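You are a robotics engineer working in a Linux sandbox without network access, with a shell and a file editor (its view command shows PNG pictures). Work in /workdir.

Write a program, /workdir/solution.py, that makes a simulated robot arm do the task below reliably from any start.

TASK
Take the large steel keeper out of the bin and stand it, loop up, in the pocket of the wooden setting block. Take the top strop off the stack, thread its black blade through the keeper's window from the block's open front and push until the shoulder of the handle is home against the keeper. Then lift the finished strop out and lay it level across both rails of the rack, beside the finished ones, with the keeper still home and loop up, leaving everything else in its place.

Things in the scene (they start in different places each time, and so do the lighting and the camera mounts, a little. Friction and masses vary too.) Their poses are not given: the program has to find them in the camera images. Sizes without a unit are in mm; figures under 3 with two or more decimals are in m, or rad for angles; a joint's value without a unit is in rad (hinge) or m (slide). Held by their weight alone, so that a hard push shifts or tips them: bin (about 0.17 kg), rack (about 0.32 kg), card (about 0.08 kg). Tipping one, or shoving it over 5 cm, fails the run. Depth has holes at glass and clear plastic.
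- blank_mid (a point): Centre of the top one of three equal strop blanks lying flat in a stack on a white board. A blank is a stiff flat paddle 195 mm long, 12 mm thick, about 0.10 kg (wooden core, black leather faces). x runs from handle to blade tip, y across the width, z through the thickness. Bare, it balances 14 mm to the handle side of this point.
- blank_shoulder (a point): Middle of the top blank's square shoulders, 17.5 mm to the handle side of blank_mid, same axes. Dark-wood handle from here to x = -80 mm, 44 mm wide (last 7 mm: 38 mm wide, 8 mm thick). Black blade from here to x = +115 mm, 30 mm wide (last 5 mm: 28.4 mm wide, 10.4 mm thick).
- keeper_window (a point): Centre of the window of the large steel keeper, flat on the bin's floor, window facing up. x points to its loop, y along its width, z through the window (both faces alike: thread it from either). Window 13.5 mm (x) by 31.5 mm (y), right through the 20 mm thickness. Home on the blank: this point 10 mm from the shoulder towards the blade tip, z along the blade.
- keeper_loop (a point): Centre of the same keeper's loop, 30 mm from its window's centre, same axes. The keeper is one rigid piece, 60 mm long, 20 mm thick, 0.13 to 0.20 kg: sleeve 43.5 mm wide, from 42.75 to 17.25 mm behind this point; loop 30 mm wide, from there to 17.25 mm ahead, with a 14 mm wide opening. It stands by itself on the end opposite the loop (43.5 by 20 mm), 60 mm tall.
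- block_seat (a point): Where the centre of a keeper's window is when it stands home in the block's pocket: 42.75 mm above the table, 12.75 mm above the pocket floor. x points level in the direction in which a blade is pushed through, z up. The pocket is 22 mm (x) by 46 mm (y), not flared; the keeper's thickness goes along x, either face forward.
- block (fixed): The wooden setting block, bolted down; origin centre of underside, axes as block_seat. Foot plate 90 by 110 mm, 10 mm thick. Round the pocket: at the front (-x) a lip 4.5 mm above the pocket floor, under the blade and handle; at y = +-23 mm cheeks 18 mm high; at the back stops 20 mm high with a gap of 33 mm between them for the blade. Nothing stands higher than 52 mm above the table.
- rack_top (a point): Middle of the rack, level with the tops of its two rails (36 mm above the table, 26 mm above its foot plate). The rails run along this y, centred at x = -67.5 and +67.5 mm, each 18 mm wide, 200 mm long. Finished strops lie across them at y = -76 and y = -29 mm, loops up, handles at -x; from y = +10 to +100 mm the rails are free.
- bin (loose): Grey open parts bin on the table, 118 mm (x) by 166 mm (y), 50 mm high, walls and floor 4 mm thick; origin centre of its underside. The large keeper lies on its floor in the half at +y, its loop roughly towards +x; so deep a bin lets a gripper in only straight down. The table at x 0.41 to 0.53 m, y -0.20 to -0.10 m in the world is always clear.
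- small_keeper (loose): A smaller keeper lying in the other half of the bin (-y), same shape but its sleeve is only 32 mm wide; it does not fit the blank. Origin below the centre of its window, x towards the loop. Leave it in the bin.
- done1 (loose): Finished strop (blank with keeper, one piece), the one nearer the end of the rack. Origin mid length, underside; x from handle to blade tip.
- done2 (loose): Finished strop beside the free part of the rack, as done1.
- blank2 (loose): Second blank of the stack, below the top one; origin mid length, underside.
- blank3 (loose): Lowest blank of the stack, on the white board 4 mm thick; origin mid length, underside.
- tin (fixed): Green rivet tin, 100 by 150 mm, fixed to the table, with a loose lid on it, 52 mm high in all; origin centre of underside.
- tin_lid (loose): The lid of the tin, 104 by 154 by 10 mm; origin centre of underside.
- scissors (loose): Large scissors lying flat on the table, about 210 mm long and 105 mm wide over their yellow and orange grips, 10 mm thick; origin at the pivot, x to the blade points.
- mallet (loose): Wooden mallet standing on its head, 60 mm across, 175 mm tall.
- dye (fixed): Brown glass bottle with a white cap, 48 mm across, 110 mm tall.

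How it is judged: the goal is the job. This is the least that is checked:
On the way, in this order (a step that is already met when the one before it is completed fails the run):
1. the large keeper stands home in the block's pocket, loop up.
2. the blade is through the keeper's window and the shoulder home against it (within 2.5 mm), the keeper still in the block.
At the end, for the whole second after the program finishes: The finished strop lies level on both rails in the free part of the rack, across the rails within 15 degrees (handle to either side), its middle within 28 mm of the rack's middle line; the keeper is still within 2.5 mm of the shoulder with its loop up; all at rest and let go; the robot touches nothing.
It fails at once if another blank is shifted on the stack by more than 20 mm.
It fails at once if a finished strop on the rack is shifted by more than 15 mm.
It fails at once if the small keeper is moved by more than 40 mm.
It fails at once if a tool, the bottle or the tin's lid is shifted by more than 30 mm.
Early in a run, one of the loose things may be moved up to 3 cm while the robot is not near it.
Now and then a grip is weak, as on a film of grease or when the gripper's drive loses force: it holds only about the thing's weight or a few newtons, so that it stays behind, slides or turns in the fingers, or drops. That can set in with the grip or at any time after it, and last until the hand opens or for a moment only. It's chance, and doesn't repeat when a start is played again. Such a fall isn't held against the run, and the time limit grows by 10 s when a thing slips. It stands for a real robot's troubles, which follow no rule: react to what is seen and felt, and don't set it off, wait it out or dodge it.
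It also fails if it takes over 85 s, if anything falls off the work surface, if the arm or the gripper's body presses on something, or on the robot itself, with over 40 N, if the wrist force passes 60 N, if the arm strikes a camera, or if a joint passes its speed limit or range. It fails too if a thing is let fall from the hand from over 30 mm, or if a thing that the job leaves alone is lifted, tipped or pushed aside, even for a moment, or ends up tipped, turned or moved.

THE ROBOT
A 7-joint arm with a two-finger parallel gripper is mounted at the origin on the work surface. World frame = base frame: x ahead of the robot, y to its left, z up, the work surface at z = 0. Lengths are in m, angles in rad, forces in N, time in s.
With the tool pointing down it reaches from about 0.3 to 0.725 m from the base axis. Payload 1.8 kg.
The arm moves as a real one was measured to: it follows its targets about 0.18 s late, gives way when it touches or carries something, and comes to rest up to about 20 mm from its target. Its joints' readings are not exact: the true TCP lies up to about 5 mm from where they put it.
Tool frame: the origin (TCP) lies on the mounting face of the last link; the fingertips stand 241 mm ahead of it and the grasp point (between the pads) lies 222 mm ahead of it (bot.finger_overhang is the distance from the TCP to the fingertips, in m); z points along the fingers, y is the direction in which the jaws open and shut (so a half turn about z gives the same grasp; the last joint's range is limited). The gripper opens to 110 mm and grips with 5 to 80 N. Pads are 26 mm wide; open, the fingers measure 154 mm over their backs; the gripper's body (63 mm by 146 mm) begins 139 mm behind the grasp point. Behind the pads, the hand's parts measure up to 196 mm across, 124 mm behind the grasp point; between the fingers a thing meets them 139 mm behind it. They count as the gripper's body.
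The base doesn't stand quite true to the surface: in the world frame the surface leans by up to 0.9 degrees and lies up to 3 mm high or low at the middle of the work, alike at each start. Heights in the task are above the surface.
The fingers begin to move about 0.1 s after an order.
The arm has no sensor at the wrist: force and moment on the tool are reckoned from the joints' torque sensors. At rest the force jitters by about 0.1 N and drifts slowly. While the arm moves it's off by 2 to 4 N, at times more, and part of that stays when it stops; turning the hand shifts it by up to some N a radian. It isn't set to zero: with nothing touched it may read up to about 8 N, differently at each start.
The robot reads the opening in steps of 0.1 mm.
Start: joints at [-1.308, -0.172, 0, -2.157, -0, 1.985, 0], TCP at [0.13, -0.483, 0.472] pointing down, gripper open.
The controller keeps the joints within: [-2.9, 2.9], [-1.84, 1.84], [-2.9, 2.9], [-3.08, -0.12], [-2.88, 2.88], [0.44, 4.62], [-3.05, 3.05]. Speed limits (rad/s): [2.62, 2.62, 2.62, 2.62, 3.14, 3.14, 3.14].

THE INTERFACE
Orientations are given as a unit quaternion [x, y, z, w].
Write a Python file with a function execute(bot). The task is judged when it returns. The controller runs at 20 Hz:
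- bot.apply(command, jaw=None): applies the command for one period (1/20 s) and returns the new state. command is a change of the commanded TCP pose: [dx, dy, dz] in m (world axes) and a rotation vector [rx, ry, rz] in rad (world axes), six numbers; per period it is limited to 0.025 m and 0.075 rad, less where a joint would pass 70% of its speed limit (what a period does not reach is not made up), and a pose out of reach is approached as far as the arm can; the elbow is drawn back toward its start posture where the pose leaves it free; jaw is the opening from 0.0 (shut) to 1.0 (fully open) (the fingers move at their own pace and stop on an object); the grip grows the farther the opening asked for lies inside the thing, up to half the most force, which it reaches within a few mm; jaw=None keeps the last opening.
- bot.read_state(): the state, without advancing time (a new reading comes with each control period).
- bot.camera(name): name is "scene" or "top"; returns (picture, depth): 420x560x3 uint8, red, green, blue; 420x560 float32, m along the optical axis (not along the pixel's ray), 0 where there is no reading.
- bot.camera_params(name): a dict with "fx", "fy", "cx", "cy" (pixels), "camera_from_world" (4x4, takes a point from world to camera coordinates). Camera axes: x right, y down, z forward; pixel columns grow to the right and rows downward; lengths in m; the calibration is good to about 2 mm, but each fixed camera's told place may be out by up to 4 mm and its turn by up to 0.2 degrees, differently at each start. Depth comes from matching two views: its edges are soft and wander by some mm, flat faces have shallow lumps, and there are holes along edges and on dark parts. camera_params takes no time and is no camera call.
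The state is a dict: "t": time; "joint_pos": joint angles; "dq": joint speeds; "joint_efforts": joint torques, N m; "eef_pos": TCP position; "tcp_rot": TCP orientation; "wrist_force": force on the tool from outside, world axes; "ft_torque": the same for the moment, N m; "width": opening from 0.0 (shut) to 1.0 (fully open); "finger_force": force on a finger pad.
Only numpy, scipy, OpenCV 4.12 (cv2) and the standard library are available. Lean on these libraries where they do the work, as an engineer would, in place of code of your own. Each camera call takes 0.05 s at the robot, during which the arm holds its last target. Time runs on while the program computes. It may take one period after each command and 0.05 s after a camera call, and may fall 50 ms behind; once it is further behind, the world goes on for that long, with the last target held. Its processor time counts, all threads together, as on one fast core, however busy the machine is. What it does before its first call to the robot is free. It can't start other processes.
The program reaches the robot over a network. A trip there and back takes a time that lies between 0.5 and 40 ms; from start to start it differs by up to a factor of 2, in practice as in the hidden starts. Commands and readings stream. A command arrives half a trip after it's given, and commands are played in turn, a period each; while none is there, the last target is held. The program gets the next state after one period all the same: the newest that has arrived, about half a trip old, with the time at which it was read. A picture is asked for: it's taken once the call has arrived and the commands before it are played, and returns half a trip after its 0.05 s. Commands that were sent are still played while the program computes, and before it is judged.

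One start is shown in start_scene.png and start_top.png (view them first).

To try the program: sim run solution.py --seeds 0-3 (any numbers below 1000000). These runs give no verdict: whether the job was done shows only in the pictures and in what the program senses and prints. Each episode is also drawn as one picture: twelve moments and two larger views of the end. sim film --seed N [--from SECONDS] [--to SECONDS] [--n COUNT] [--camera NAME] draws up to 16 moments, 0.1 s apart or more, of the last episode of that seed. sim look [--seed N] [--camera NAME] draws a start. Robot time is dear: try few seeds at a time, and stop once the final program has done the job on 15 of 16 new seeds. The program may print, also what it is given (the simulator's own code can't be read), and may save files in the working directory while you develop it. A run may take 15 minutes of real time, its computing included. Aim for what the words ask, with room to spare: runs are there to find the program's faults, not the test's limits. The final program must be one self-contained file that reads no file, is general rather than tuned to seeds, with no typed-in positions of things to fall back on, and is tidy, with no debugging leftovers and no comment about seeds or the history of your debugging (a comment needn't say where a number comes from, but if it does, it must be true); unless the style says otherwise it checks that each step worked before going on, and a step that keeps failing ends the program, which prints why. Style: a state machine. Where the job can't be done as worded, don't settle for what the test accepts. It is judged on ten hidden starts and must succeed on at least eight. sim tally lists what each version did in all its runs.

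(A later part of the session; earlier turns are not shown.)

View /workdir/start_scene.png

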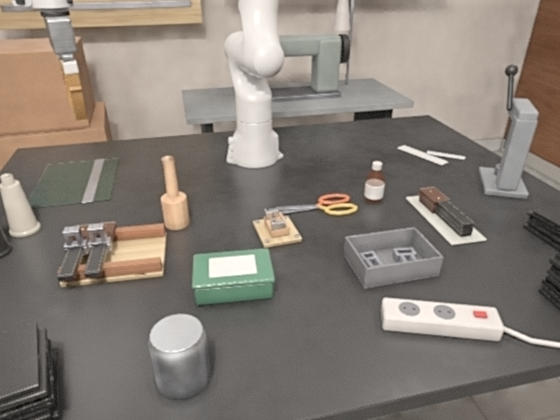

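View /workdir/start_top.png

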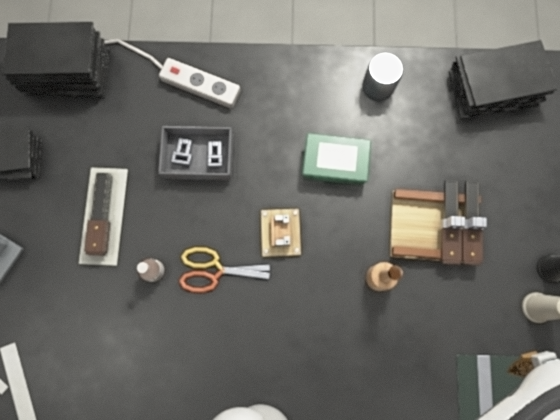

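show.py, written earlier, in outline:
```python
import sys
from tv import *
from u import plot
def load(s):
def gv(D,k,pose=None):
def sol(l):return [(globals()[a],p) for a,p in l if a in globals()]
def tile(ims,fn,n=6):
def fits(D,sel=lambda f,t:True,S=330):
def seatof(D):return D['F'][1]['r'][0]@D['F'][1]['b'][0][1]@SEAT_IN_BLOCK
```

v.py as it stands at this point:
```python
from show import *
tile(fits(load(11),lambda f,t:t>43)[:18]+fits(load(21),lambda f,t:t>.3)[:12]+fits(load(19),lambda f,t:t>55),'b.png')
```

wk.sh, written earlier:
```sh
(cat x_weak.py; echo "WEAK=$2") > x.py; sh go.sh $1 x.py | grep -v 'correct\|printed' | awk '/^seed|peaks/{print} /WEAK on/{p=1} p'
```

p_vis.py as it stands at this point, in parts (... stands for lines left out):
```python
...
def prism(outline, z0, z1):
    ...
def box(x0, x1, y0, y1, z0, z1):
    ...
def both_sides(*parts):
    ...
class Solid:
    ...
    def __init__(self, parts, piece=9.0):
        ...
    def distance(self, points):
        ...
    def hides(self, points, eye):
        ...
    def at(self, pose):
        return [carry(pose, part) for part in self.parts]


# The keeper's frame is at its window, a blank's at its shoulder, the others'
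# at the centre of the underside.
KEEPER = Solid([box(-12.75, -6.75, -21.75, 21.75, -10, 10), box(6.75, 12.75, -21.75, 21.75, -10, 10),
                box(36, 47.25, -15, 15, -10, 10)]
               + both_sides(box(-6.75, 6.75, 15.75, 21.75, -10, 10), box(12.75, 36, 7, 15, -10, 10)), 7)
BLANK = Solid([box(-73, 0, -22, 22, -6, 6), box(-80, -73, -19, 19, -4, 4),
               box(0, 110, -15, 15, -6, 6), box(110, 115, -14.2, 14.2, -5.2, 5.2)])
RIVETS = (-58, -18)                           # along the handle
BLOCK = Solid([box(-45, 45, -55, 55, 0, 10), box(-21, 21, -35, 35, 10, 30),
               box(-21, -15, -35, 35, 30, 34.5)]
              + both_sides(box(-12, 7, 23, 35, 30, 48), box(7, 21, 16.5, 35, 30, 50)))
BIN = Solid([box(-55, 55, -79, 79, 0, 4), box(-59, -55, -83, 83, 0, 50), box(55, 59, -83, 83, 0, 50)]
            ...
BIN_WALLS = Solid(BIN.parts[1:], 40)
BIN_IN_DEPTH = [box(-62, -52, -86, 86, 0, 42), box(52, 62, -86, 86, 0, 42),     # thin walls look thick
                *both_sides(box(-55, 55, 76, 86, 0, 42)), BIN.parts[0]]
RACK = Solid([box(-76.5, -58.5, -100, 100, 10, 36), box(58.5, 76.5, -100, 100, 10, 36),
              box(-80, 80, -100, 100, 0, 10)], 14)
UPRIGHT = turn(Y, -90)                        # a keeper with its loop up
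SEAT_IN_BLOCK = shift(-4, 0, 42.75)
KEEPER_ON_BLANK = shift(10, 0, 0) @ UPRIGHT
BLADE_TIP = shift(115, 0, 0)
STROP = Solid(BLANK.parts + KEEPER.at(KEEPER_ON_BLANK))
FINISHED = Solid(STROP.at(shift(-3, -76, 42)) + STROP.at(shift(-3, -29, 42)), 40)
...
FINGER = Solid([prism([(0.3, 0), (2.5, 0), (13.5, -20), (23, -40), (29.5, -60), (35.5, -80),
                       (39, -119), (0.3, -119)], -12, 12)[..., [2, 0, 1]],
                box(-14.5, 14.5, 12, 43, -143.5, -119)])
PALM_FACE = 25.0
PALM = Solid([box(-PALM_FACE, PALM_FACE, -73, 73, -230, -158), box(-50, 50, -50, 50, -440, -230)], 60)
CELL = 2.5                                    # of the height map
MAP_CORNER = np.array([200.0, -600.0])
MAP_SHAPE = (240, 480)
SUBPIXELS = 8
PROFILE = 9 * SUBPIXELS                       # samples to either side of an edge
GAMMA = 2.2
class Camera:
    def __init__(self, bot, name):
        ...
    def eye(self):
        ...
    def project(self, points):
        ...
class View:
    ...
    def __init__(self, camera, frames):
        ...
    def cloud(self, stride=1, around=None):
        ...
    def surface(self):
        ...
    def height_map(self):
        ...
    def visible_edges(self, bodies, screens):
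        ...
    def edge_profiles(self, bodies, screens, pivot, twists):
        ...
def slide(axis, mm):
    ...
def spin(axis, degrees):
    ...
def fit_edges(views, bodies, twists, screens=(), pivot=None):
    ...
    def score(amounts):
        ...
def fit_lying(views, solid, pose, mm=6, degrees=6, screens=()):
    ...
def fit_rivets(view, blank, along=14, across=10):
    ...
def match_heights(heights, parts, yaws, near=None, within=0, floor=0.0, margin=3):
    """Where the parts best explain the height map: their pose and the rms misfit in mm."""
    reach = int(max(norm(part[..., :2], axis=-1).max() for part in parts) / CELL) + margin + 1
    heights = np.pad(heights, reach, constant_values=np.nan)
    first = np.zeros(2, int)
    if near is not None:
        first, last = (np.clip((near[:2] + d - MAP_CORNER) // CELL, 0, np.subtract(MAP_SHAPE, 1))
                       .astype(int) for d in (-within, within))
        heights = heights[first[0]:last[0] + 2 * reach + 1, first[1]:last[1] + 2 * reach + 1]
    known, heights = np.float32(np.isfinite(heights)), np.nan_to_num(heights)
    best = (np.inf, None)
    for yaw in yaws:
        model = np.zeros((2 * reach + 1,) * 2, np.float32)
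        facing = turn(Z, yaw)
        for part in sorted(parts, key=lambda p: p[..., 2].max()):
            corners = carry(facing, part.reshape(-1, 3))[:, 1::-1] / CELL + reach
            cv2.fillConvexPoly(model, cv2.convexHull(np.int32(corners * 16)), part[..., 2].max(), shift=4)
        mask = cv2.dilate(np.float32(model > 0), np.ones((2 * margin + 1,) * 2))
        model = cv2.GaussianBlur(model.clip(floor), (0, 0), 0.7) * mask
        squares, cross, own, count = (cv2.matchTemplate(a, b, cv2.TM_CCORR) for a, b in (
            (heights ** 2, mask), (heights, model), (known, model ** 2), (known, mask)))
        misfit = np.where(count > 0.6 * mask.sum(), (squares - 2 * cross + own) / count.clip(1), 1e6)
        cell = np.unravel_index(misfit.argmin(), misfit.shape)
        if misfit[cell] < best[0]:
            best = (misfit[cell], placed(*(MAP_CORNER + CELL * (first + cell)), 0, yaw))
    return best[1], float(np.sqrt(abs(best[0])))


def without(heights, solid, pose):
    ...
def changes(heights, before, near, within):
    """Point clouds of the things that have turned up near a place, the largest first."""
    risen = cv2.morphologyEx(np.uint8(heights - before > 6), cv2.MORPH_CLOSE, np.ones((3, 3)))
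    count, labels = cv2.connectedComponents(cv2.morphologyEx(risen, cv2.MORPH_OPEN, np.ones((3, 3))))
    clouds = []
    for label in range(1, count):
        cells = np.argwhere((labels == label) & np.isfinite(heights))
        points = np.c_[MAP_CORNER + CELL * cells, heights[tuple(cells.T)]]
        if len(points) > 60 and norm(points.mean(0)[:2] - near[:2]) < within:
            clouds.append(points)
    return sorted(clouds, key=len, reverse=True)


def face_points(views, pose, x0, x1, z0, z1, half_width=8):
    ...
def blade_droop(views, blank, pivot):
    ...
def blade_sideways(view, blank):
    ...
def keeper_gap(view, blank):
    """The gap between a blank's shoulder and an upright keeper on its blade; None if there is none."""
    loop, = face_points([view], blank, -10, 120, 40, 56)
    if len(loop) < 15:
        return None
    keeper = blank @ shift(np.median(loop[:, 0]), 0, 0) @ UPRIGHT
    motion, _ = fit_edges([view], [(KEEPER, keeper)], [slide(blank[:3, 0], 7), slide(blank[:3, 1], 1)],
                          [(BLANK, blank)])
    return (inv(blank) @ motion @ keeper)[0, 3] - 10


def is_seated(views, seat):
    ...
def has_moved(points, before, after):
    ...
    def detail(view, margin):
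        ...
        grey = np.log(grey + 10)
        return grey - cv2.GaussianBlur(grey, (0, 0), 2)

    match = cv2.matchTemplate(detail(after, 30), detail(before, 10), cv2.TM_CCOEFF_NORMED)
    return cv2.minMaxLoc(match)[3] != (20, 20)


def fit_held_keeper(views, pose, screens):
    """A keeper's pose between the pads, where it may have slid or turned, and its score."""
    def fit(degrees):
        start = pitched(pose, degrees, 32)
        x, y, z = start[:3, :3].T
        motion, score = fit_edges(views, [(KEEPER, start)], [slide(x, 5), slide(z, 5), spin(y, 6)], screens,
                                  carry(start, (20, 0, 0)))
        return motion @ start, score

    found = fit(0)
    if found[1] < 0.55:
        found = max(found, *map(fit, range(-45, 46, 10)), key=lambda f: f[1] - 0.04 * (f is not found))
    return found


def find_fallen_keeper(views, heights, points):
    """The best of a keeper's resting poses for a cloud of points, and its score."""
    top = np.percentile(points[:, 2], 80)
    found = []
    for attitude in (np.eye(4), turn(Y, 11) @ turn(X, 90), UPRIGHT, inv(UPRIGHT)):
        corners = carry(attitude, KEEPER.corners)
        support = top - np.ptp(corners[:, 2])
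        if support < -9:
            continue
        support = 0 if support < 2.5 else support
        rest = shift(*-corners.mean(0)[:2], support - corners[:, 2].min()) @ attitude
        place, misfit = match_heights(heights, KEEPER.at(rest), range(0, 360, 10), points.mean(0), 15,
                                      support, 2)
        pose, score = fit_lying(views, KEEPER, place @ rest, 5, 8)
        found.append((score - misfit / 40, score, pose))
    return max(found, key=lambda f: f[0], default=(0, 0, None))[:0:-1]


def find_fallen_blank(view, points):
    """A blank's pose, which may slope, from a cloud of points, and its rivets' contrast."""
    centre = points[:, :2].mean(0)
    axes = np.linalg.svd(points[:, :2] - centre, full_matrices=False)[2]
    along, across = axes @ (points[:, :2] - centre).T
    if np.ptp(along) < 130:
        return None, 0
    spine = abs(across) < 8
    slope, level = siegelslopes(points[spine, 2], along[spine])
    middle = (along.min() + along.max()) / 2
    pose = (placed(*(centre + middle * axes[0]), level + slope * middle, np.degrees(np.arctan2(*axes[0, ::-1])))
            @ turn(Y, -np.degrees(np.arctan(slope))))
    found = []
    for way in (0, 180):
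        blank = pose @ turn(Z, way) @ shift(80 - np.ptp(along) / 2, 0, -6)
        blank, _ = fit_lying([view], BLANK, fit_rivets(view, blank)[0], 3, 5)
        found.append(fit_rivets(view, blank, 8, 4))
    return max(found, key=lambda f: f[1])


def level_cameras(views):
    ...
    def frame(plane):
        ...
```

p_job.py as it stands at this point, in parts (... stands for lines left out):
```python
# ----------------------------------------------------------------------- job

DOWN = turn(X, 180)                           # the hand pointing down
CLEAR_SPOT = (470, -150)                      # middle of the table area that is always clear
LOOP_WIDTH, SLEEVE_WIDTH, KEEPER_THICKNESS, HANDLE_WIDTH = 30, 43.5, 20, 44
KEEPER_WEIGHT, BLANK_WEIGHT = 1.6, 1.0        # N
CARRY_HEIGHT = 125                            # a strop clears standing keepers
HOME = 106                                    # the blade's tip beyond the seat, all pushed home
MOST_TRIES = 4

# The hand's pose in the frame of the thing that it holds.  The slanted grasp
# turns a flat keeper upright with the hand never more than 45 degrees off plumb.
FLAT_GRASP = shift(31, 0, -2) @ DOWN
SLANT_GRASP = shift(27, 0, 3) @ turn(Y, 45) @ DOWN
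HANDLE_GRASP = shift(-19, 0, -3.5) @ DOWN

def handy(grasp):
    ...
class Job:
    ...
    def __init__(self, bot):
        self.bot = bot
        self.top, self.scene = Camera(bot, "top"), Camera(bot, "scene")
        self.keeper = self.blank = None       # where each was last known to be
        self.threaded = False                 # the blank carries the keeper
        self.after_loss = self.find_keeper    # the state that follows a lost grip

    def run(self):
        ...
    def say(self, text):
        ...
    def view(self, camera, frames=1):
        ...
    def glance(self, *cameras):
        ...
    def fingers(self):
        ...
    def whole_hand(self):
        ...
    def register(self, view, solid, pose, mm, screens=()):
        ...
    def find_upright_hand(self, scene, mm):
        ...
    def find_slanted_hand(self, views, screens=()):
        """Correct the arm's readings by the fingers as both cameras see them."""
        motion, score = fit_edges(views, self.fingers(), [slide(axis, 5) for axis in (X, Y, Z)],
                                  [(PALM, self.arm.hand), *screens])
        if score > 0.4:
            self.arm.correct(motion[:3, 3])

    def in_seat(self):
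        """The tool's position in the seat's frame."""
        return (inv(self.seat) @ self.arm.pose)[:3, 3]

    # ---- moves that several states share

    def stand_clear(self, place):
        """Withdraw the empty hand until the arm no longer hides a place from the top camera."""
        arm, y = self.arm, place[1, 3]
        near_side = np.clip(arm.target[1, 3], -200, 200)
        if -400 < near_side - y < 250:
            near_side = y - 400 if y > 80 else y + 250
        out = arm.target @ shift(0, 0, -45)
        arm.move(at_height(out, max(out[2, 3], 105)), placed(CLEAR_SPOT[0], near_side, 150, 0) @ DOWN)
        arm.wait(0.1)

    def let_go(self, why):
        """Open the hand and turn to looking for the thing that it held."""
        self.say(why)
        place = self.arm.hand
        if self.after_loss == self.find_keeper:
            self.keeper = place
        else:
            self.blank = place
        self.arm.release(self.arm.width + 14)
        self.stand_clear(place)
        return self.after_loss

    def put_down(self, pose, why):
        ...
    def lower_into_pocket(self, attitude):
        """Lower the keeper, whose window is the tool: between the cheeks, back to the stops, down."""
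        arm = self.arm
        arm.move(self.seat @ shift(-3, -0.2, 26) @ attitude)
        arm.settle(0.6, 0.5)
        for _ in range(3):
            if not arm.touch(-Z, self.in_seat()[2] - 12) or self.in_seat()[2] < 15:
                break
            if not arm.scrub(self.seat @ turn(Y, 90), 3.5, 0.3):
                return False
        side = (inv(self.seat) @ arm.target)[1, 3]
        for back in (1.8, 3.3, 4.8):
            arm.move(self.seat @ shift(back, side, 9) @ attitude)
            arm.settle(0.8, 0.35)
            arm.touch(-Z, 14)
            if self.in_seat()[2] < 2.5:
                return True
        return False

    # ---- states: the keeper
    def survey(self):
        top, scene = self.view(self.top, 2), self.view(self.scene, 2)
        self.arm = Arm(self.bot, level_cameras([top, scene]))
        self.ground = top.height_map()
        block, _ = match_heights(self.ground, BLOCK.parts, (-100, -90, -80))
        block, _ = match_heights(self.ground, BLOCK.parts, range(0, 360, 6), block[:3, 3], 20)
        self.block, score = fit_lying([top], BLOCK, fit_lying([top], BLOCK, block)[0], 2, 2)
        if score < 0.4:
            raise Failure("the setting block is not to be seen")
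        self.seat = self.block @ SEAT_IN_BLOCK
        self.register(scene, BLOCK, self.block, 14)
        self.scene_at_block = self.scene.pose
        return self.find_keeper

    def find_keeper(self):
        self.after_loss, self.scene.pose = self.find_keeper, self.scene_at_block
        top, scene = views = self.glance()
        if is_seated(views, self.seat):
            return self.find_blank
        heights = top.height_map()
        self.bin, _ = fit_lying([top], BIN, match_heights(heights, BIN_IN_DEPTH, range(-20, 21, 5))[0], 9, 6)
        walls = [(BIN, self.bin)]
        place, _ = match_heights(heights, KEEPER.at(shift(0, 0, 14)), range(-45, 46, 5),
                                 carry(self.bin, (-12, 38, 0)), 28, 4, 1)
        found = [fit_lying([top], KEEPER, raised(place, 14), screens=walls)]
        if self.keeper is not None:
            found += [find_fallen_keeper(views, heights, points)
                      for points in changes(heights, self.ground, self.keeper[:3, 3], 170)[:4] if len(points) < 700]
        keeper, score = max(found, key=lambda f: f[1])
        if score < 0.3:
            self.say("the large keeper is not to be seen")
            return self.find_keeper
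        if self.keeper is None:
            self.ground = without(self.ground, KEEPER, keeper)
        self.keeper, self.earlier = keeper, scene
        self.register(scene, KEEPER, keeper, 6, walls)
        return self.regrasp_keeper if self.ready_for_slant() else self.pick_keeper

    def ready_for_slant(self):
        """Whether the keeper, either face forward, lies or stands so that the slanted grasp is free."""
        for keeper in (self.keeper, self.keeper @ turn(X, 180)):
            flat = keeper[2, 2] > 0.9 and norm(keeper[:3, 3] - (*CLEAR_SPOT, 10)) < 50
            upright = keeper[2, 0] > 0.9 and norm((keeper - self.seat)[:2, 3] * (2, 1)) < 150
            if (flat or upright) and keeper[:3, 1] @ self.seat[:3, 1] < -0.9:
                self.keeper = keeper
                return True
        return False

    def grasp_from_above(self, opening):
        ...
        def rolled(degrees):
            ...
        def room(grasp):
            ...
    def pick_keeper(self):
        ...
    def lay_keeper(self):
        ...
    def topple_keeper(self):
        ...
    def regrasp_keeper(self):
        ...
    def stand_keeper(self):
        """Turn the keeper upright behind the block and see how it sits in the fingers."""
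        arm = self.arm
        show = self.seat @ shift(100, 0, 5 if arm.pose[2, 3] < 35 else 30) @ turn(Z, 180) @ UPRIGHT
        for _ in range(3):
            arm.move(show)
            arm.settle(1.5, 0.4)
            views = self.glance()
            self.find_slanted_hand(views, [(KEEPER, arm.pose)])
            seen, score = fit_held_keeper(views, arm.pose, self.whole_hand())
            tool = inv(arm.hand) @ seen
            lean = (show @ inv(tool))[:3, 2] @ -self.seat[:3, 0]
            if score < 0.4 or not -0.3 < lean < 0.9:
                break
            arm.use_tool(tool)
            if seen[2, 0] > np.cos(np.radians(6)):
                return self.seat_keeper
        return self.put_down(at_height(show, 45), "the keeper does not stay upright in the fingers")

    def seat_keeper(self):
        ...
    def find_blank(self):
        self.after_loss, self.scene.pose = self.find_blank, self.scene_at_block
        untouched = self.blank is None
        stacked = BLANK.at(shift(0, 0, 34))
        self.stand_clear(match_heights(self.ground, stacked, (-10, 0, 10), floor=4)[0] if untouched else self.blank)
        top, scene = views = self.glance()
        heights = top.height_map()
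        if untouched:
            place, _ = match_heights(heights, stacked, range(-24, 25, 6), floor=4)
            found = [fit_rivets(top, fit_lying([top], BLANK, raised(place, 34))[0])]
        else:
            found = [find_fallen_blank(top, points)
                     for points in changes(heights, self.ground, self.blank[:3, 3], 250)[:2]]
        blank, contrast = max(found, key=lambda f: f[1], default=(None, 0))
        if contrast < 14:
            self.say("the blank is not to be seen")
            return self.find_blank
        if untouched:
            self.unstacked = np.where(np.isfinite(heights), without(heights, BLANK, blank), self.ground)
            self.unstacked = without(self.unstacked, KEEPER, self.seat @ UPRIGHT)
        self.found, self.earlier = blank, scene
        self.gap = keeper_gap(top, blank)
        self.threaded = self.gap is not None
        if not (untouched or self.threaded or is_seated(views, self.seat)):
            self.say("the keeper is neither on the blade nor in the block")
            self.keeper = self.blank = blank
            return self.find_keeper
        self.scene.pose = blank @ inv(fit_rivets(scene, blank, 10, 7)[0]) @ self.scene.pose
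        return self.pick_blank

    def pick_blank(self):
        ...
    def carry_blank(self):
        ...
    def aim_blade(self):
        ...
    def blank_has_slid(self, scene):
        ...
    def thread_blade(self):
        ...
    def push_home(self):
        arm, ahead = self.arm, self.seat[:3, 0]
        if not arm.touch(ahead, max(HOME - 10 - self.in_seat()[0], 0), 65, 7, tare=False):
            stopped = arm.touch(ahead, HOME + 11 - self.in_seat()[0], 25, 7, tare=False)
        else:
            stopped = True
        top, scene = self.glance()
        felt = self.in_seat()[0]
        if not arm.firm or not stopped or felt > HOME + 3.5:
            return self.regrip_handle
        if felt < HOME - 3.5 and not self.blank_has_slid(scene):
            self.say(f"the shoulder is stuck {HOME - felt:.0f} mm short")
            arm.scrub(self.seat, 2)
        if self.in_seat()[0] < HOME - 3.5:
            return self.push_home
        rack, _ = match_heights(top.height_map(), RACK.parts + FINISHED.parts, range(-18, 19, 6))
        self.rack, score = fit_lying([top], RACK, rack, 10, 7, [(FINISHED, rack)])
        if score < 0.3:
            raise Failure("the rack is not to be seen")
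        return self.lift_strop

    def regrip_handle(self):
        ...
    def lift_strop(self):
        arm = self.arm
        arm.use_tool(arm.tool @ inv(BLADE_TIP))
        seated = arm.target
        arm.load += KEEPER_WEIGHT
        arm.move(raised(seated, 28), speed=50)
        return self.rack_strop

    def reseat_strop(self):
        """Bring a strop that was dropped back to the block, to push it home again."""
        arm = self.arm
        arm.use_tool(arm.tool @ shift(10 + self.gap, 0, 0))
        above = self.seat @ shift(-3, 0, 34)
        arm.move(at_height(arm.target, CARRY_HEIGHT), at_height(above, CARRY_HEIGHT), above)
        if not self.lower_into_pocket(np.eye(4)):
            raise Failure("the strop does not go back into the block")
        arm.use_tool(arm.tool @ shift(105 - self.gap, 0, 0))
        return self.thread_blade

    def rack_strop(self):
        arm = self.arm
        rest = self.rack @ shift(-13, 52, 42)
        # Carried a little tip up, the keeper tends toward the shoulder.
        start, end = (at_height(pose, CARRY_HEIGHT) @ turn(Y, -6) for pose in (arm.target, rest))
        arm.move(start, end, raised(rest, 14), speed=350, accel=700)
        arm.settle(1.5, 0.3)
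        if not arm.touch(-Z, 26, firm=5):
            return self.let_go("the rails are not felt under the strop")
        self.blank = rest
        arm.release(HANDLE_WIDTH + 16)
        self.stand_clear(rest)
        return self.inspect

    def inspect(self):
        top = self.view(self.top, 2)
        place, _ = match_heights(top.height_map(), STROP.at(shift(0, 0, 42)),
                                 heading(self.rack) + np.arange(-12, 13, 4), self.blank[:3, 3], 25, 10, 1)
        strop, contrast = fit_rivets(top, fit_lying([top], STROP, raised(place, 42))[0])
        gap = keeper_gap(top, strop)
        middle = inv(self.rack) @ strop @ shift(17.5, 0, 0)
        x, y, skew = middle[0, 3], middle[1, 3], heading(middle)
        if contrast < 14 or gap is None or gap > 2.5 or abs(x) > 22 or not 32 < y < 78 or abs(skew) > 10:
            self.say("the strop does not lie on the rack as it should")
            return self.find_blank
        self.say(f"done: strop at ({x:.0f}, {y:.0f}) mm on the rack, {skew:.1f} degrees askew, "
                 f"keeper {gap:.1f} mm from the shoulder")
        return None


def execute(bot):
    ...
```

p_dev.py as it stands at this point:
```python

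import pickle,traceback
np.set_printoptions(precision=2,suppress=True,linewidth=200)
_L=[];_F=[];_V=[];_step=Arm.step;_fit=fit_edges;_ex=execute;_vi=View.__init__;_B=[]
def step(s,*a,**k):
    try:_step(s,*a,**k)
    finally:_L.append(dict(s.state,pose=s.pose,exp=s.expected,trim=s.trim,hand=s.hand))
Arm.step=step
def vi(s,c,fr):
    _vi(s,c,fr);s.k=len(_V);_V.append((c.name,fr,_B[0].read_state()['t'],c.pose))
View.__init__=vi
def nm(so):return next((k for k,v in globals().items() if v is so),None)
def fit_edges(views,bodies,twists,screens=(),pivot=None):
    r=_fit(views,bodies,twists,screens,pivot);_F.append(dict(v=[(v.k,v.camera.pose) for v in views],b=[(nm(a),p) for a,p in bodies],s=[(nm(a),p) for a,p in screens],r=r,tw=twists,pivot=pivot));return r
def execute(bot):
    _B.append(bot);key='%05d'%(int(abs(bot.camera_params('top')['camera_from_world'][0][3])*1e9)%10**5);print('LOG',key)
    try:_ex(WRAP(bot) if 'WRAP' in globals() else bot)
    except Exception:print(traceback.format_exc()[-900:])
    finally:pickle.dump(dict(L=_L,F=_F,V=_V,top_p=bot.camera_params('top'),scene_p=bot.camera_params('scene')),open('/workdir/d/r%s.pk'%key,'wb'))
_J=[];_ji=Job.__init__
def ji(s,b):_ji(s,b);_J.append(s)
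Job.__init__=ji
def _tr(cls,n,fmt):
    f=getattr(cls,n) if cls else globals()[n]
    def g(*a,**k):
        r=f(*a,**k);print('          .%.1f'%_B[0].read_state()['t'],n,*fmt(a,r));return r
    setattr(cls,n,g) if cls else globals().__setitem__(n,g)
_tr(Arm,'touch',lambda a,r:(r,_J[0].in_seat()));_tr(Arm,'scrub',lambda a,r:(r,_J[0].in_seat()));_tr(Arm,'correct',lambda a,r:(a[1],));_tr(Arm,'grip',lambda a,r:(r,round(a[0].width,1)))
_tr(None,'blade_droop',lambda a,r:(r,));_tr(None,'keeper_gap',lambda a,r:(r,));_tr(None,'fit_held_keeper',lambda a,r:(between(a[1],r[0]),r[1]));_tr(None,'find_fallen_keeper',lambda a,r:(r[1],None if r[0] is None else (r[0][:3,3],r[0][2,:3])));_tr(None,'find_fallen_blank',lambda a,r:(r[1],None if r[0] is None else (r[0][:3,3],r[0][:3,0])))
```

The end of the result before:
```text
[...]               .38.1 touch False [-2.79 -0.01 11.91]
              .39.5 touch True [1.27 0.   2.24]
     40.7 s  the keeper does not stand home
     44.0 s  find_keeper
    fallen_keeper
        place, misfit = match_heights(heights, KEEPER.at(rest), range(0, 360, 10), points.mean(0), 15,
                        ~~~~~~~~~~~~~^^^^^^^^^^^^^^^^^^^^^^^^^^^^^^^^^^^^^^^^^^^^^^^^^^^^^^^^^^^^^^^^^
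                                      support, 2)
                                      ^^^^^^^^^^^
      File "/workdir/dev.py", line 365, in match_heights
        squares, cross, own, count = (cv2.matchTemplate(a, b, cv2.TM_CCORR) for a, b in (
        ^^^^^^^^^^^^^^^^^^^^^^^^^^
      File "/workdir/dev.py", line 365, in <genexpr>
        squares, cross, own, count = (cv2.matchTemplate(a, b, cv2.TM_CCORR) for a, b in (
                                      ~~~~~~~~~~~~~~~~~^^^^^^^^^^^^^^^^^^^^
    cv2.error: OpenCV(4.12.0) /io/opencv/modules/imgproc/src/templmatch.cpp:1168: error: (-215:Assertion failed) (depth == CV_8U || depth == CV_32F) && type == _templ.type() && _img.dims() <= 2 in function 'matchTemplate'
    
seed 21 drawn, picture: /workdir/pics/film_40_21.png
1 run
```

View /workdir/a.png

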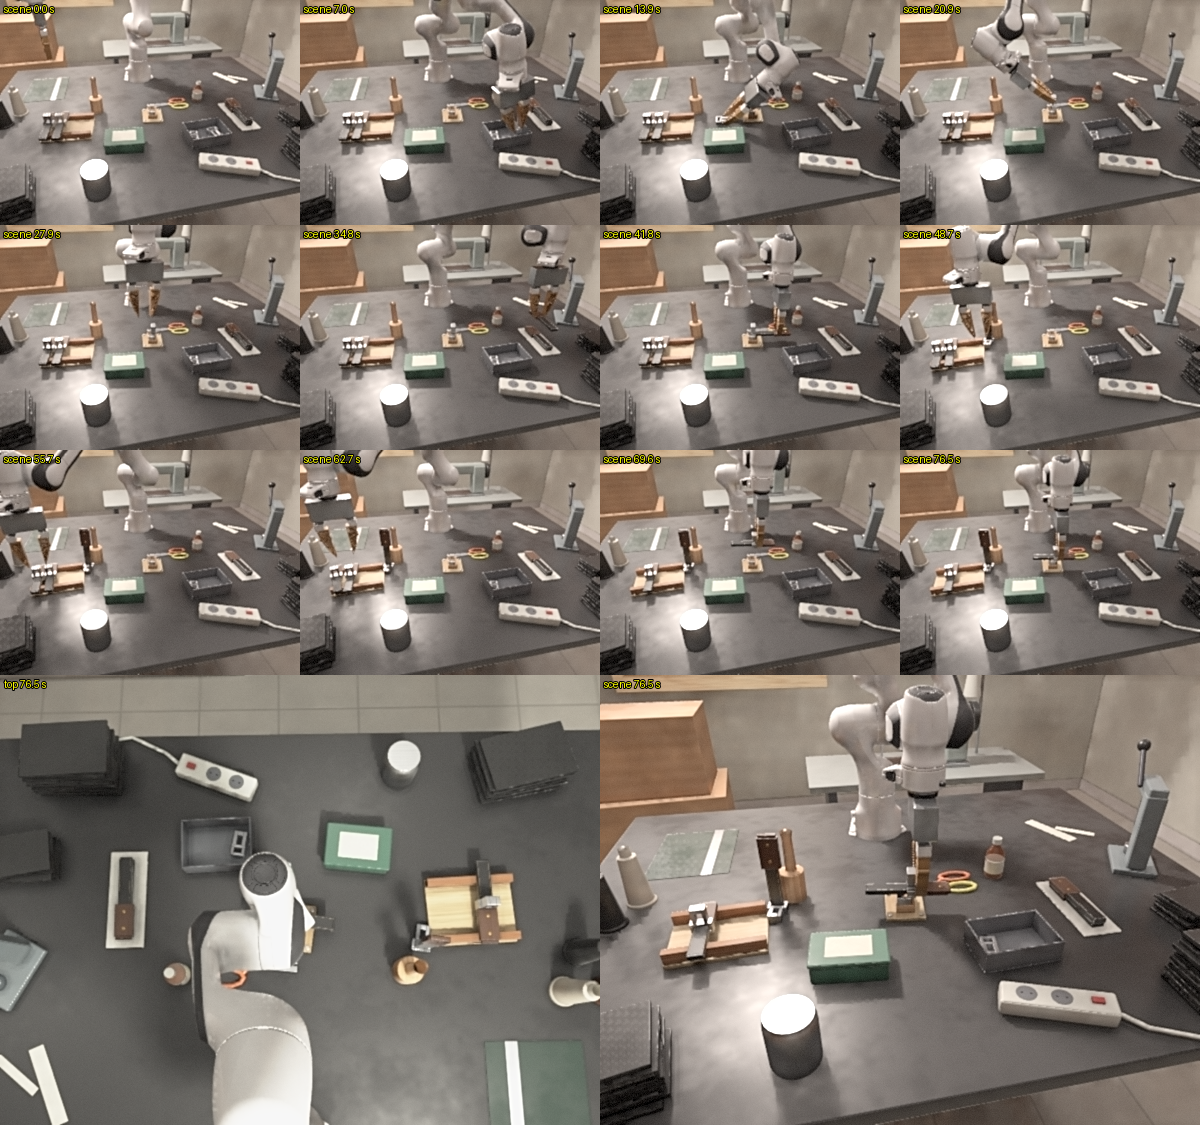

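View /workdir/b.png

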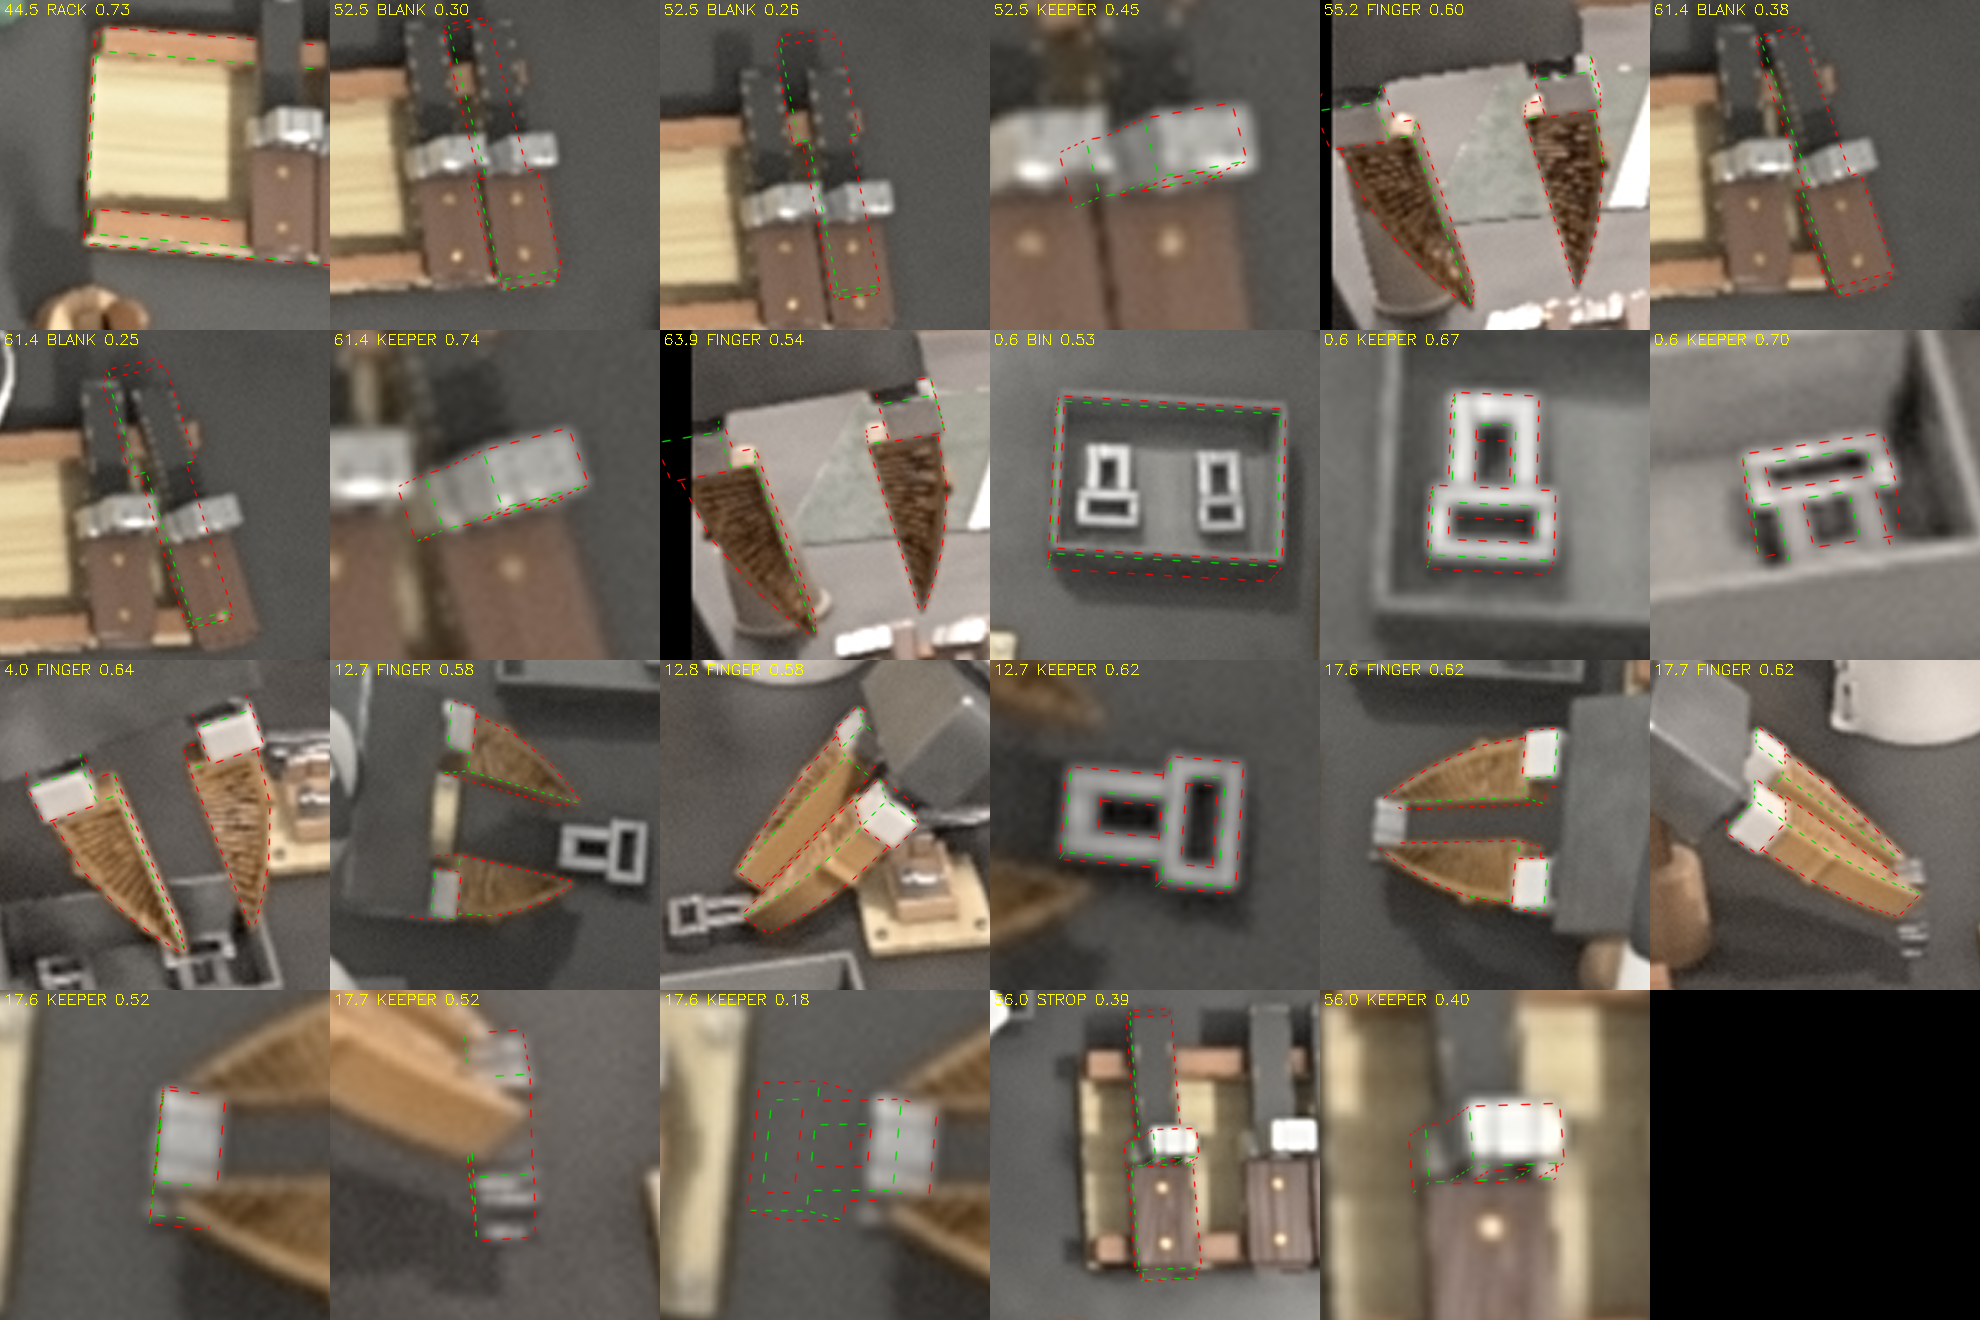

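```bash
cd /workdir; python3 - <<'E'
def rep(s,a,b):
    assert a in s,a
    return s.replace(a,b)
s=open('p_vis.py').read()
s=rep(s,"model.clip(floor)","model.clip(float(floor))")
a=s.index("def fit_held_keeper");b=s.index("def find_fallen_keeper")
s=s[:a]+'''def fit_held_keeper(top, side, pose, screens):
    """A keeper's pose between the pads, where it may have slid or turned, and its score."""
    def fit(views, degrees):
        start = pitched(pose, degrees, 32)
        motion, score = fit_edges(views, [(KEEPER, start)], [slide(start[:3, 0], 6), slide(start[:3, 2], 6)],
                                  screens)
        return motion @ start, score

    # Only the side view shows a turn well, and it has to show it clearly.
    degrees = max(range(-48, 49, 6), key=lambda d: fit([side], d)[1] + 0.1 * (d == 0))
    return fit([top, side], degrees)


'''+s[b:]
s=rep(s,"""[(KEEPER, keeper)], [slide(blank[:3, 0], 7), slide(blank[:3, 1], 1)],
                          [(BLANK, blank)])""","""[(LOOP_TOP, keeper)], [slide(blank[:3, 0], 7), slide(blank[:3, 1], 2)])""")
s=rep(s,"BLANK = Solid","LOOP_TOP = Solid([box(47, 47.25, -15, 15, -10, 10)], 7)\nBLANK = Solid")
s=rep(s,"len(points) > 60 and norm(points.mean(0)[:2] - near[:2]) < within","len(points) > 50 and norm(points.mean(0)[:2] - near[:2]) < within")
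s=rep(s,"    if np.ptp(along) < 130:\n        return None, 0\n    spine = abs(across) < 8\n","    spine = abs(across) < 8\n    if np.ptp(along) < 130 or spine.sum() < 100:\n        return None, 0\n")
open('p_vis.py','w').write(s)

s=open('p_job.py').read()
s=rep(s,"fit_held_keeper(views,","fit_held_keeper(*views,")
s=rep(s,"if score < 0.4 or not -0.3","if score < 0.33 or not -0.3")
s=rep(s,"np.cos(np.radians(6))","np.cos(np.radians(8))")
s=rep(s,"""                return True
        return False

    # ---- states: the keeper""","""                return True
        return self.in_seat()[2] < 6          # hard against the stops, it cannot be on the lip

    # ---- states: the keeper""")
s=rep(s,"""        out = arm.target @ shift(0, 0, -45)
        arm.move(at_height(out, max(out[2, 3], 105)), placed(CLEAR_SPOT[0], near_side, 150, 0) @ DOWN)
        arm.wait(0.1)
""","""        out = arm.target @ shift(0, 0, -45)
        way_out = [at_height(out, max(out[2, 3], 105))] if arm.target[2, 3] < 110 else []
        arm.move(*way_out, placed(CLEAR_SPOT[0], near_side, 150, 0) @ DOWN)
        arm.wait(0.1)
""")
s=rep(s,"        self.stand_clear(place)\n        return self.after_loss","        return self.after_loss")
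s=rep(s,"""self.find_keeper, self.scene_at_block
""","""self.find_keeper, self.scene_at_block
        if self.keeper is not None:
            self.stand_clear(self.keeper)
""")
s=rep(s,"    def in_seat(self):",'''    def find_rack(self, top):
        rack, _ = match_heights(top.height_map(), RACK.parts + FINISHED.parts, range(-18, 19, 6))
        rack, score = fit_lying([top], RACK, rack, 10, 7, [(FINISHED, rack)])
        if score > 0.35:
            self.rack = rack

    def among_finished(self, pose):
        """Whether a thing lies where the rack's finished strops do."""
        x, y = (inv(self.rack) @ pose)[:2, 3]
        return abs(x) < 80 and -110 < y < 0

    def in_seat(self):''')
a=s.index("        rack, _ = match_heights(top.height_map(), RACK.parts + FINISHED.parts, range(-18, 19, 6))\n        self.rack");b=s.index("        return self.lift_strop")
s=s[:a]+"        self.find_rack(top)\n        self.base_at_block = arm.base\n"+s[b:]
s=rep(s,"""        self.scene_at_block = self.scene.pose
""","""        self.scene_at_block, self.base_at_block = self.scene.pose, self.arm.base
        self.find_rack(top)
        if self.rack is None:
            raise Failure("the rack is not to be seen")
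""")
s=rep(s,"self.keeper = self.blank = None       # where","self.keeper = self.blank = self.rack = None      # where")
s=rep(s,"""self.blank[:3, 3], 250)[:2]]
""","""self.blank[:3, 3], 280)[:4]]
            self.find_rack(top)
            found = [f for f in found if f[1] and not self.among_finished(f[0])]
""")
s=rep(s,"if len(points) < 700]\n","if len(points) < 700]\n            found = [f for f in found if f[1] and not self.among_finished(f[0])]\n")
s=rep(s,"""        arm.move(raised(seated, 28), speed=50)
        return self.rack_strop
""","""        arm.move(raised(seated, 28), speed=50)
        arm.wait(0.1)
        droop = blade_droop([self.view(self.scene, 2)], arm.pose, HANDLE_GRASP[0, 3])
        if arm.firm and droop is not None and droop < 6:
            return self.rack_strop
        self.say("the strop sags in the fingers")
        arm.touch(-Z, 28, 35)
        arm.use_tool(arm.tool @ BLADE_TIP)
        return self.regrip_handle
""")
s=rep(s,"        above = self.seat @ shift(-3, 0, 34)\n","        arm.correct((self.base_at_block - arm.base)[:3, 3])\n        above = self.seat @ shift(-3, 0, 34)\n")
s=rep(s,"""        # Carried a little tip up, the keeper tends toward the shoulder.
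        start, end = (at_height(pose, CARRY_HEIGHT) @""","""        height = CARRY_HEIGHT if (inv(self.rack) @ self.seat)[1, 3] < 0 else 80
        # Carried a little tip up, the keeper tends toward the shoulder.
        start, end = (at_height(pose, height) @""")
s=rep(s,"CARRY_HEIGHT = 125","CARRY_HEIGHT = 120")
s=rep(s,"""        self.stand_clear(rest)
        return self.inspect
""","""        if arm.state["t"] > TIME_LIMIT - 5:
            arm.move(raised(arm.target, 70))
            self.say("the strop is on the rails; no time is left to inspect it")
            return None
        return self.inspect
""")
s=rep(s,"        top = self.view(self.top, 2)\n        place","        self.stand_clear(self.blank)\n        top = self.view(self.top, 2)\n        place")
s=rep(s,"""            self.say("the strop does not lie on the rack as it should")
""","""            self.say("the strop does not lie on the rack as it should")
            if self.arm.state["t"] > TIME_LIMIT - 27:
                raise Failure("no time is left to put it right")
""")
s=rep(s,"MOST_TRIES = 4\n","MOST_TRIES = 5\nTIME_LIMIT = 85                               # s\n")
open('p_job.py','w').write(s)
s=open('p_dev.py').read().replace("between(a[1],r[0])","between(a[2],r[0])");open('p_dev.py','w').write(s)
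E
cat > v.py <<'E'
from show import *
for s in list(range(4,11))+list(range(12,22)):
    D=load(s);o=[]
    for f in D['F']:
        if f['b'][0][0]=='KEEPER' and len(f['v'])==2 and len(f['s'])==3 and f['v'][0][0] not in o:
            o.append(f['v'][0][0]);p=f['b'][0][1];t=time.time();q,sc=fit_held_keeper(gv(D,*f['v'][0]),gv(D,*f['v'][1]),p,sol(f['s']));print(s,between(p,q),'%.2f %.2f'%(sc,time.time()-t),between(p,f['r'][0]@p)[:4],end=' ')
    f=D['F'][-1]
    print('gap %.1f'%keeper_gap(gv(D,*f['v'][0]),f['s'][0][1]) if f['s'] and f['s'][0][0]=='BLANK' else '')
E
OPENBLAS_NUM_THREADS=1 python3 v.py
```

```bash
cd /workdir; sh wk.sh 21 "('carry_blank',1.0,1.5,99)"; grep -A5 seat_keeper out.txt; sh wk.sh 22 "('lift_strop',0,2.5,99)";  sh wk.sh 23 "('stand_keeper',1.6,0,99)"; sh wk.sh 24 "('thread_blade',0.2,2.2,99)"
```

```text
4 [-0.32 -2.57  0.24  0.    0.    0.  ] 0.73 0.10 [-0.38 -3.03  0.33 -0.02] gap 0.3
5 [-0.16 -2.56 -0.85  0.    0.    0.  ] 0.58 0.10 [-0.2  -3.18 -1.03 -0.03] gap -0.2
6 [-0.03 -1.1   0.88  0.    0.    0.  ] 0.66 0.10 [-0.04 -1.31  0.85 -0.03] gap 0.2
7 [0.01 0.15 0.27 0.   0.   0.  ] 0.51 0.13 [-0.04 -0.49  0.61 -0.02] 
8 [ 0.35 -3.77 -1.22  0.    0.    0.  ] 0.52 0.11 [ 0.48 -5.15 -1.31 -0.06] 
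9 [ 0.14 -1.59 -2.35  0.    0.    0.  ] 0.50 0.10 [ 0.24 -2.74 -1.93 -0.04] 
10 [-0.19 -1.78 -2.84  0.    0.    0.  ] 0.55 0.10 [-0.43 -4.08 -2.67 -0.07] 
12 [-0.13 -1.34  0.36  0.    0.    0.  ] 0.54 0.10 [-0.25 -2.55  0.2  -0.03] gap -0.6
13 [-0.13 -1.97 -1.21  0.    0.    0.  ] 0.62 0.11 [-0.18 -2.69 -0.99 -0.03] gap -0.8
14 [ 0.28 -2.44 -1.2   0.    0.    0.  ] 0.42 0.13 [ 0.67 -5.71 -2.81 -0.1 ] gap -0.6
15 [-0.22 -1.67 -1.51  0.    0.    0.  ] 0.60 0.11 [-0.28 -2.11 -1.19 -0.02] gap -0.0
16 [ 0.01  0.13 -0.34  0.    0.    0.  ] 0.56 0.11 [-0.01 -0.31 -0.36 -0.02] gap 0.5
17 [-0.07 -1.65 -0.23  0.    0.    0.  ] 0.46 0.11 [-0.21 -5.32 -0.91 -0.09] gap -0.3
18 [-0.04 -0.3  -1.26  0.    0.    0.  ] 0.63 0.10 [-0.09 -0.69 -1.46 -0.03] gap -0.6
19 [-0.32 -2.53 -1.9   0.    0.    0.  ] 0.60 0.11 [-0.32 -2.55 -1.93 -0.  ] gap 0.5
20 [ 0.02 -1.88 -1.91  0.    0.    0.  ] 0.47 0.11 [ 0.05 -5.71 -1.97 -0.09] gap -0.6
21 [-0.27 -2.2   0.74  0.    0.    0.  ] 0.48 0.09 [-0.46 -3.72  0.68 -0.05] 21 [-0.02 -0.13  0.8   0.    0.    0.  ] 0.42 0.10 [-0.33 -2.68  0.72 -0.06] 21 [ 0.58  4.71 -4.2   0.1  -0.01 -0.  ] 0.43 0.09 [-0.31 -2.46 -4.28 -0.06]
```

```text
seed 21: ran (67.16 s, 1.12 s of it while the program computed)
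  peaks (forces smoothed over 0.04 s; joint_speed as a share of its limit): {'wrist_N': 6.73, 'joint_speed': 0.58}
    WEAK on ('carry_blank', 1.0, 1.5, 99) 33.7667
     36.3 s  aim_blade
              .37.3 blade_droop 12.050238510115012
              .38.6 blade_droop 11.5260370494644
              .40.3 touch True [-30.29  -0.01 -31.78]
     40.3 s  the blade cannot be aimed at the window
    WEAK off 40.3417 1.7406475357711315
     40.7 s  find_blank
              .44.1 find_fallen_blank 45.903472209096435 (array([506.49, 145.83,   9.85]), array([-0.13, -0.99,  0.05]))
              .44.1 find_fallen_blank 0 None
              .44.2 keeper_gap None
     44.2 s  pick_blank
              .49.6 grip True 39.8
     49.6 s  carry_blank
     51.5 s  aim_blade
              .52.3 blade_droop 0.11124964687491612
     52.8 s  thread_blade
              .55.6 touch False [22.44 -0.57 -0.23]
     55.6 s  push_home
              .57.1 touch False [96.79 -0.94 -0.59]
              .57.8 touch True [105.9   -0.59  -0.47]
     58.0 s  lift_strop
              .59.0 blade_droop 0.9650418296384778
     59.0 s  rack_strop
              .63.2 touch True [326.17  64.28   1.21]
     63.5 s  inspect
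              .65.8 keeper_gap 0.15503475449793314
     65.8 s  done: strop at (9, 50) mm on the rack, -0.6 degrees askew, keeper 0.2 mm from the shoulder
1 run
     17.8 s  seat_keeper
              .20.9 touch False [-2.96  0.51 12.34]
              .22.6 touch False [-0.27  0.09 -0.09]
     23.8 s  find_blank
              .26.4 keeper_gap None
     26.4 s  pick_blank
seed 22: ran (55.04 s, 0.81 s of it while the program computed)
  peaks (forces smoothed over 0.04 s; joint_speed as a share of its limit): {'wrist_N': 8.68, 'joint_speed': 0.54}
    WEAK on ('lift_strop', 0, 2.5, 99) 42.7667
              .43.8 blade_droop 28.490805140585422
     43.8 s  the strop sags in the fingers
              .44.3 touch True [-7.11 -1.43 16.33]
     44.3 s  regrip_handle
    WEAK off 44.3333 2.86081250756979
              .46.5 grip True 41.4
     46.5 s  thread_blade
     46.5 s  push_home
              .46.8 touch False [106.09  -0.73   0.03]
              .47.6 touch False [107.34   0.47  -0.32]
     47.7 s  regrip_handle
     47.8 s  the blank has slid -11 mm in the fingers
              .50.0 grip True 41.4
     50.0 s  thread_blade
     50.0 s  push_home
              .50.3 touch False [99.18 -0.79 -0.95]
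              .50.9 touch True [100.63  -0.07  -1.18]
     51.1 s  the blank has slid -15 mm in the fingers
     51.1 s  push_home
              .51.2 touch True [85.7   0.17 -1.22]
     51.4 s  the blank has slid -12 mm in the fingers
     51.4 s  push_home
              .51.5 touch True [73.96  0.14 -1.18]
     51.7 s  the shoulder is stuck 32 mm short
              .53.7 scrub False [73.74 -0.46  0.77]
     53.7 s  giving up: push_home has not led on after 5 tries
1 run
seed 23: ran (72.32 s, 1.07 s of it while the program computed)
  peaks (forces smoothed over 0.04 s; joint_speed as a share of its limit): {'wrist_N': 7.91, 'joint_speed': 0.6}
    WEAK on ('stand_keeper', 1.6, 0, 99) 17.2833
              .18.5 fit_held_keeper [-0.17 -1.47 -3.76  0.    0.    0.  ] 0.48905104398727417
     18.5 s  seat_keeper
    WEAK off 19.0667 0.0
     19.3 s  it slipped from the fingers
     19.6 s  find_keeper
              .22.8 find_fallen_keeper 0.6267554759979248 (array([462.96, -98.94,  10.  ]), array([0., 0., 1.]))
              .22.8 find_fallen_keeper 0.36666548252105713 (array([514.74, -11.63,  29.73]), array([0., 0., 1.]))
     22.8 s  pick_keeper
              .27.8 grip True 27.5
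     27.8 s  lay_keeper
              .30.4 touch False [168.08   9.35 -22.71]
              .30.9 touch True [167.81   8.63 -33.04]
     31.3 s  regrasp_keeper
              .34.8 grip True 27.4
     35.2 s  stand_keeper
              .38.1 fit_held_keeper [-0.14 -1.16 -3.07  0.    0.    0.  ] 0.5458995699882507
     38.1 s  seat_keeper
              .41.2 touch False [-2.97  0.33 12.23]
              .42.8 touch False [ 1.02  0.68 -1.82]
     44.1 s  find_blank
              .46.8 keeper_gap None
     46.8 s  pick_blank
              .49.9 touch True [379.88  45.91  -1.71]
              .52.3 grip True 41.2
     52.3 s  carry_blank
     55.8 s  aim_blade
              .56.9 blade_droop -0.3830366616431835
     57.4 s  thread_blade
              .60.1 touch False [19.9  -0.33 -0.47]
     60.1 s  push_home
              .61.6 touch False [96.72 -0.32 -0.54]
              .62.4 touch True [106.73   0.04  -0.17]
     62.6 s  lift_strop
              .63.6 blade_droop 0.3539897270128501
     63.6 s  rack_strop
              .68.0 touch True [-442.54  -21.37   -0.39]
     68.3 s  inspect
              .70.9 keeper_gap -0.36529715194654955
     70.9 s  done: strop at (7, 50) mm on the rack, -0.7 degrees askew, keeper -0.4 mm from the shoulder
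1 run
seed 24: stopped at 85.00 s: out of time (85.0 s, 1.01 s of it while the program computed)
  peaks (forces smoothed over 0.04 s; joint_speed as a share of its limit): {'wrist_N': 9.88, 'joint_speed': 0.53}
    WEAK on ('thread_blade', 0.2, 2.2, 99) 37.6833
              .38.7 touch True [-8.38 -0.29  0.05]
              .41.8 scrub True [-7.51 -2.02 -3.87]
              .42.1 touch True [-6.87 -2.97 -3.12]
              .42.9 scrub True [-5.31 -0.12 -7.96]
              .43.4 touch True [-1.46  0.4  -7.9 ]
              .45.0 scrub True [-0.59  0.55 -6.25]
              .45.3 touch True [-0.33  1.59 -5.56]
              .46.5 scrub True [ 0.48 -0.44 -5.63]
              .46.8 touch True [ 0.74 -0.77 -5.11]
              .49.9 scrub True [ 1.6  -2.16 -8.66]
              .50.1 touch True [ 1.9  -3.07 -7.87]
              .52.8 scrub True [  2.75  -2.24 -10.81]
     52.8 s  the blade does not find its way through
     53.5 s  aim_blade
              .54.3 blade_droop -1.778262353913727
              .55.4 blade_droop 0.6344320685846283
     55.4 s  the blank has slid -5 mm in the fingers
              .56.1 blade_droop 0.2387242623411644
     56.6 s  thread_blade
              .59.4 touch False [21.46 -0.81 -0.48]
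     59.4 s  push_home
              .60.8 touch False [96.57 -0.38 -0.17]
              .61.7 touch True [109.08   0.35  -0.14]
     62.0 s  lift_strop
    WEAK off 62.7083 0.0
              .63.0 blade_droop 0.4985819136164358
     63.0 s  the strop sags in the fingers
     63.0 s  it slipped from the fingers
     63.4 s  find_blank
              .66.4 find_fallen_blank 41.19108372868436 (array([461.2 ,  36.63,  30.05]), array([ 0.01, -0.93,  0.36]))
              .66.4 find_fallen_blank 0 None
              .66.5 keeper_gap 33.89962865899671
     66.5 s  pick_blank
              .71.8 grip True 41.3
     71.8 s  reseat_strop
              .75.4 touch False [-3.33 -0.27 12.77]
              .77.0 touch False [ 1.82  0.74 -3.27]
     77.0 s  thread_blade
     77.0 s  push_home
              .77.3 touch True [79.66  2.26 -3.58]
     77.4 s  the shoulder is stuck 26 mm short
              .79.4 scrub False [79.04  1.17 -2.98]
     79.4 s  push_home
              .79.6 touch True [79.63  0.04 -3.21]
     79.8 s  the shoulder is stuck 26 mm short
              .81.8 scrub False [78.95 -0.89 -1.5 ]
     81.8 s  push_home
              .82.0 touch True [80.55 -0.83  0.44]
     82.1 s  the shoulder is stuck 25 mm short
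              .84.1 scrub False [79.96 -1.34  2.88]
     84.1 s  push_home
              .84.7 touch False [91.95 -1.5   4.79]
1 run
mv: cannot stat 'd/r27637.pk': No such file or directory
```

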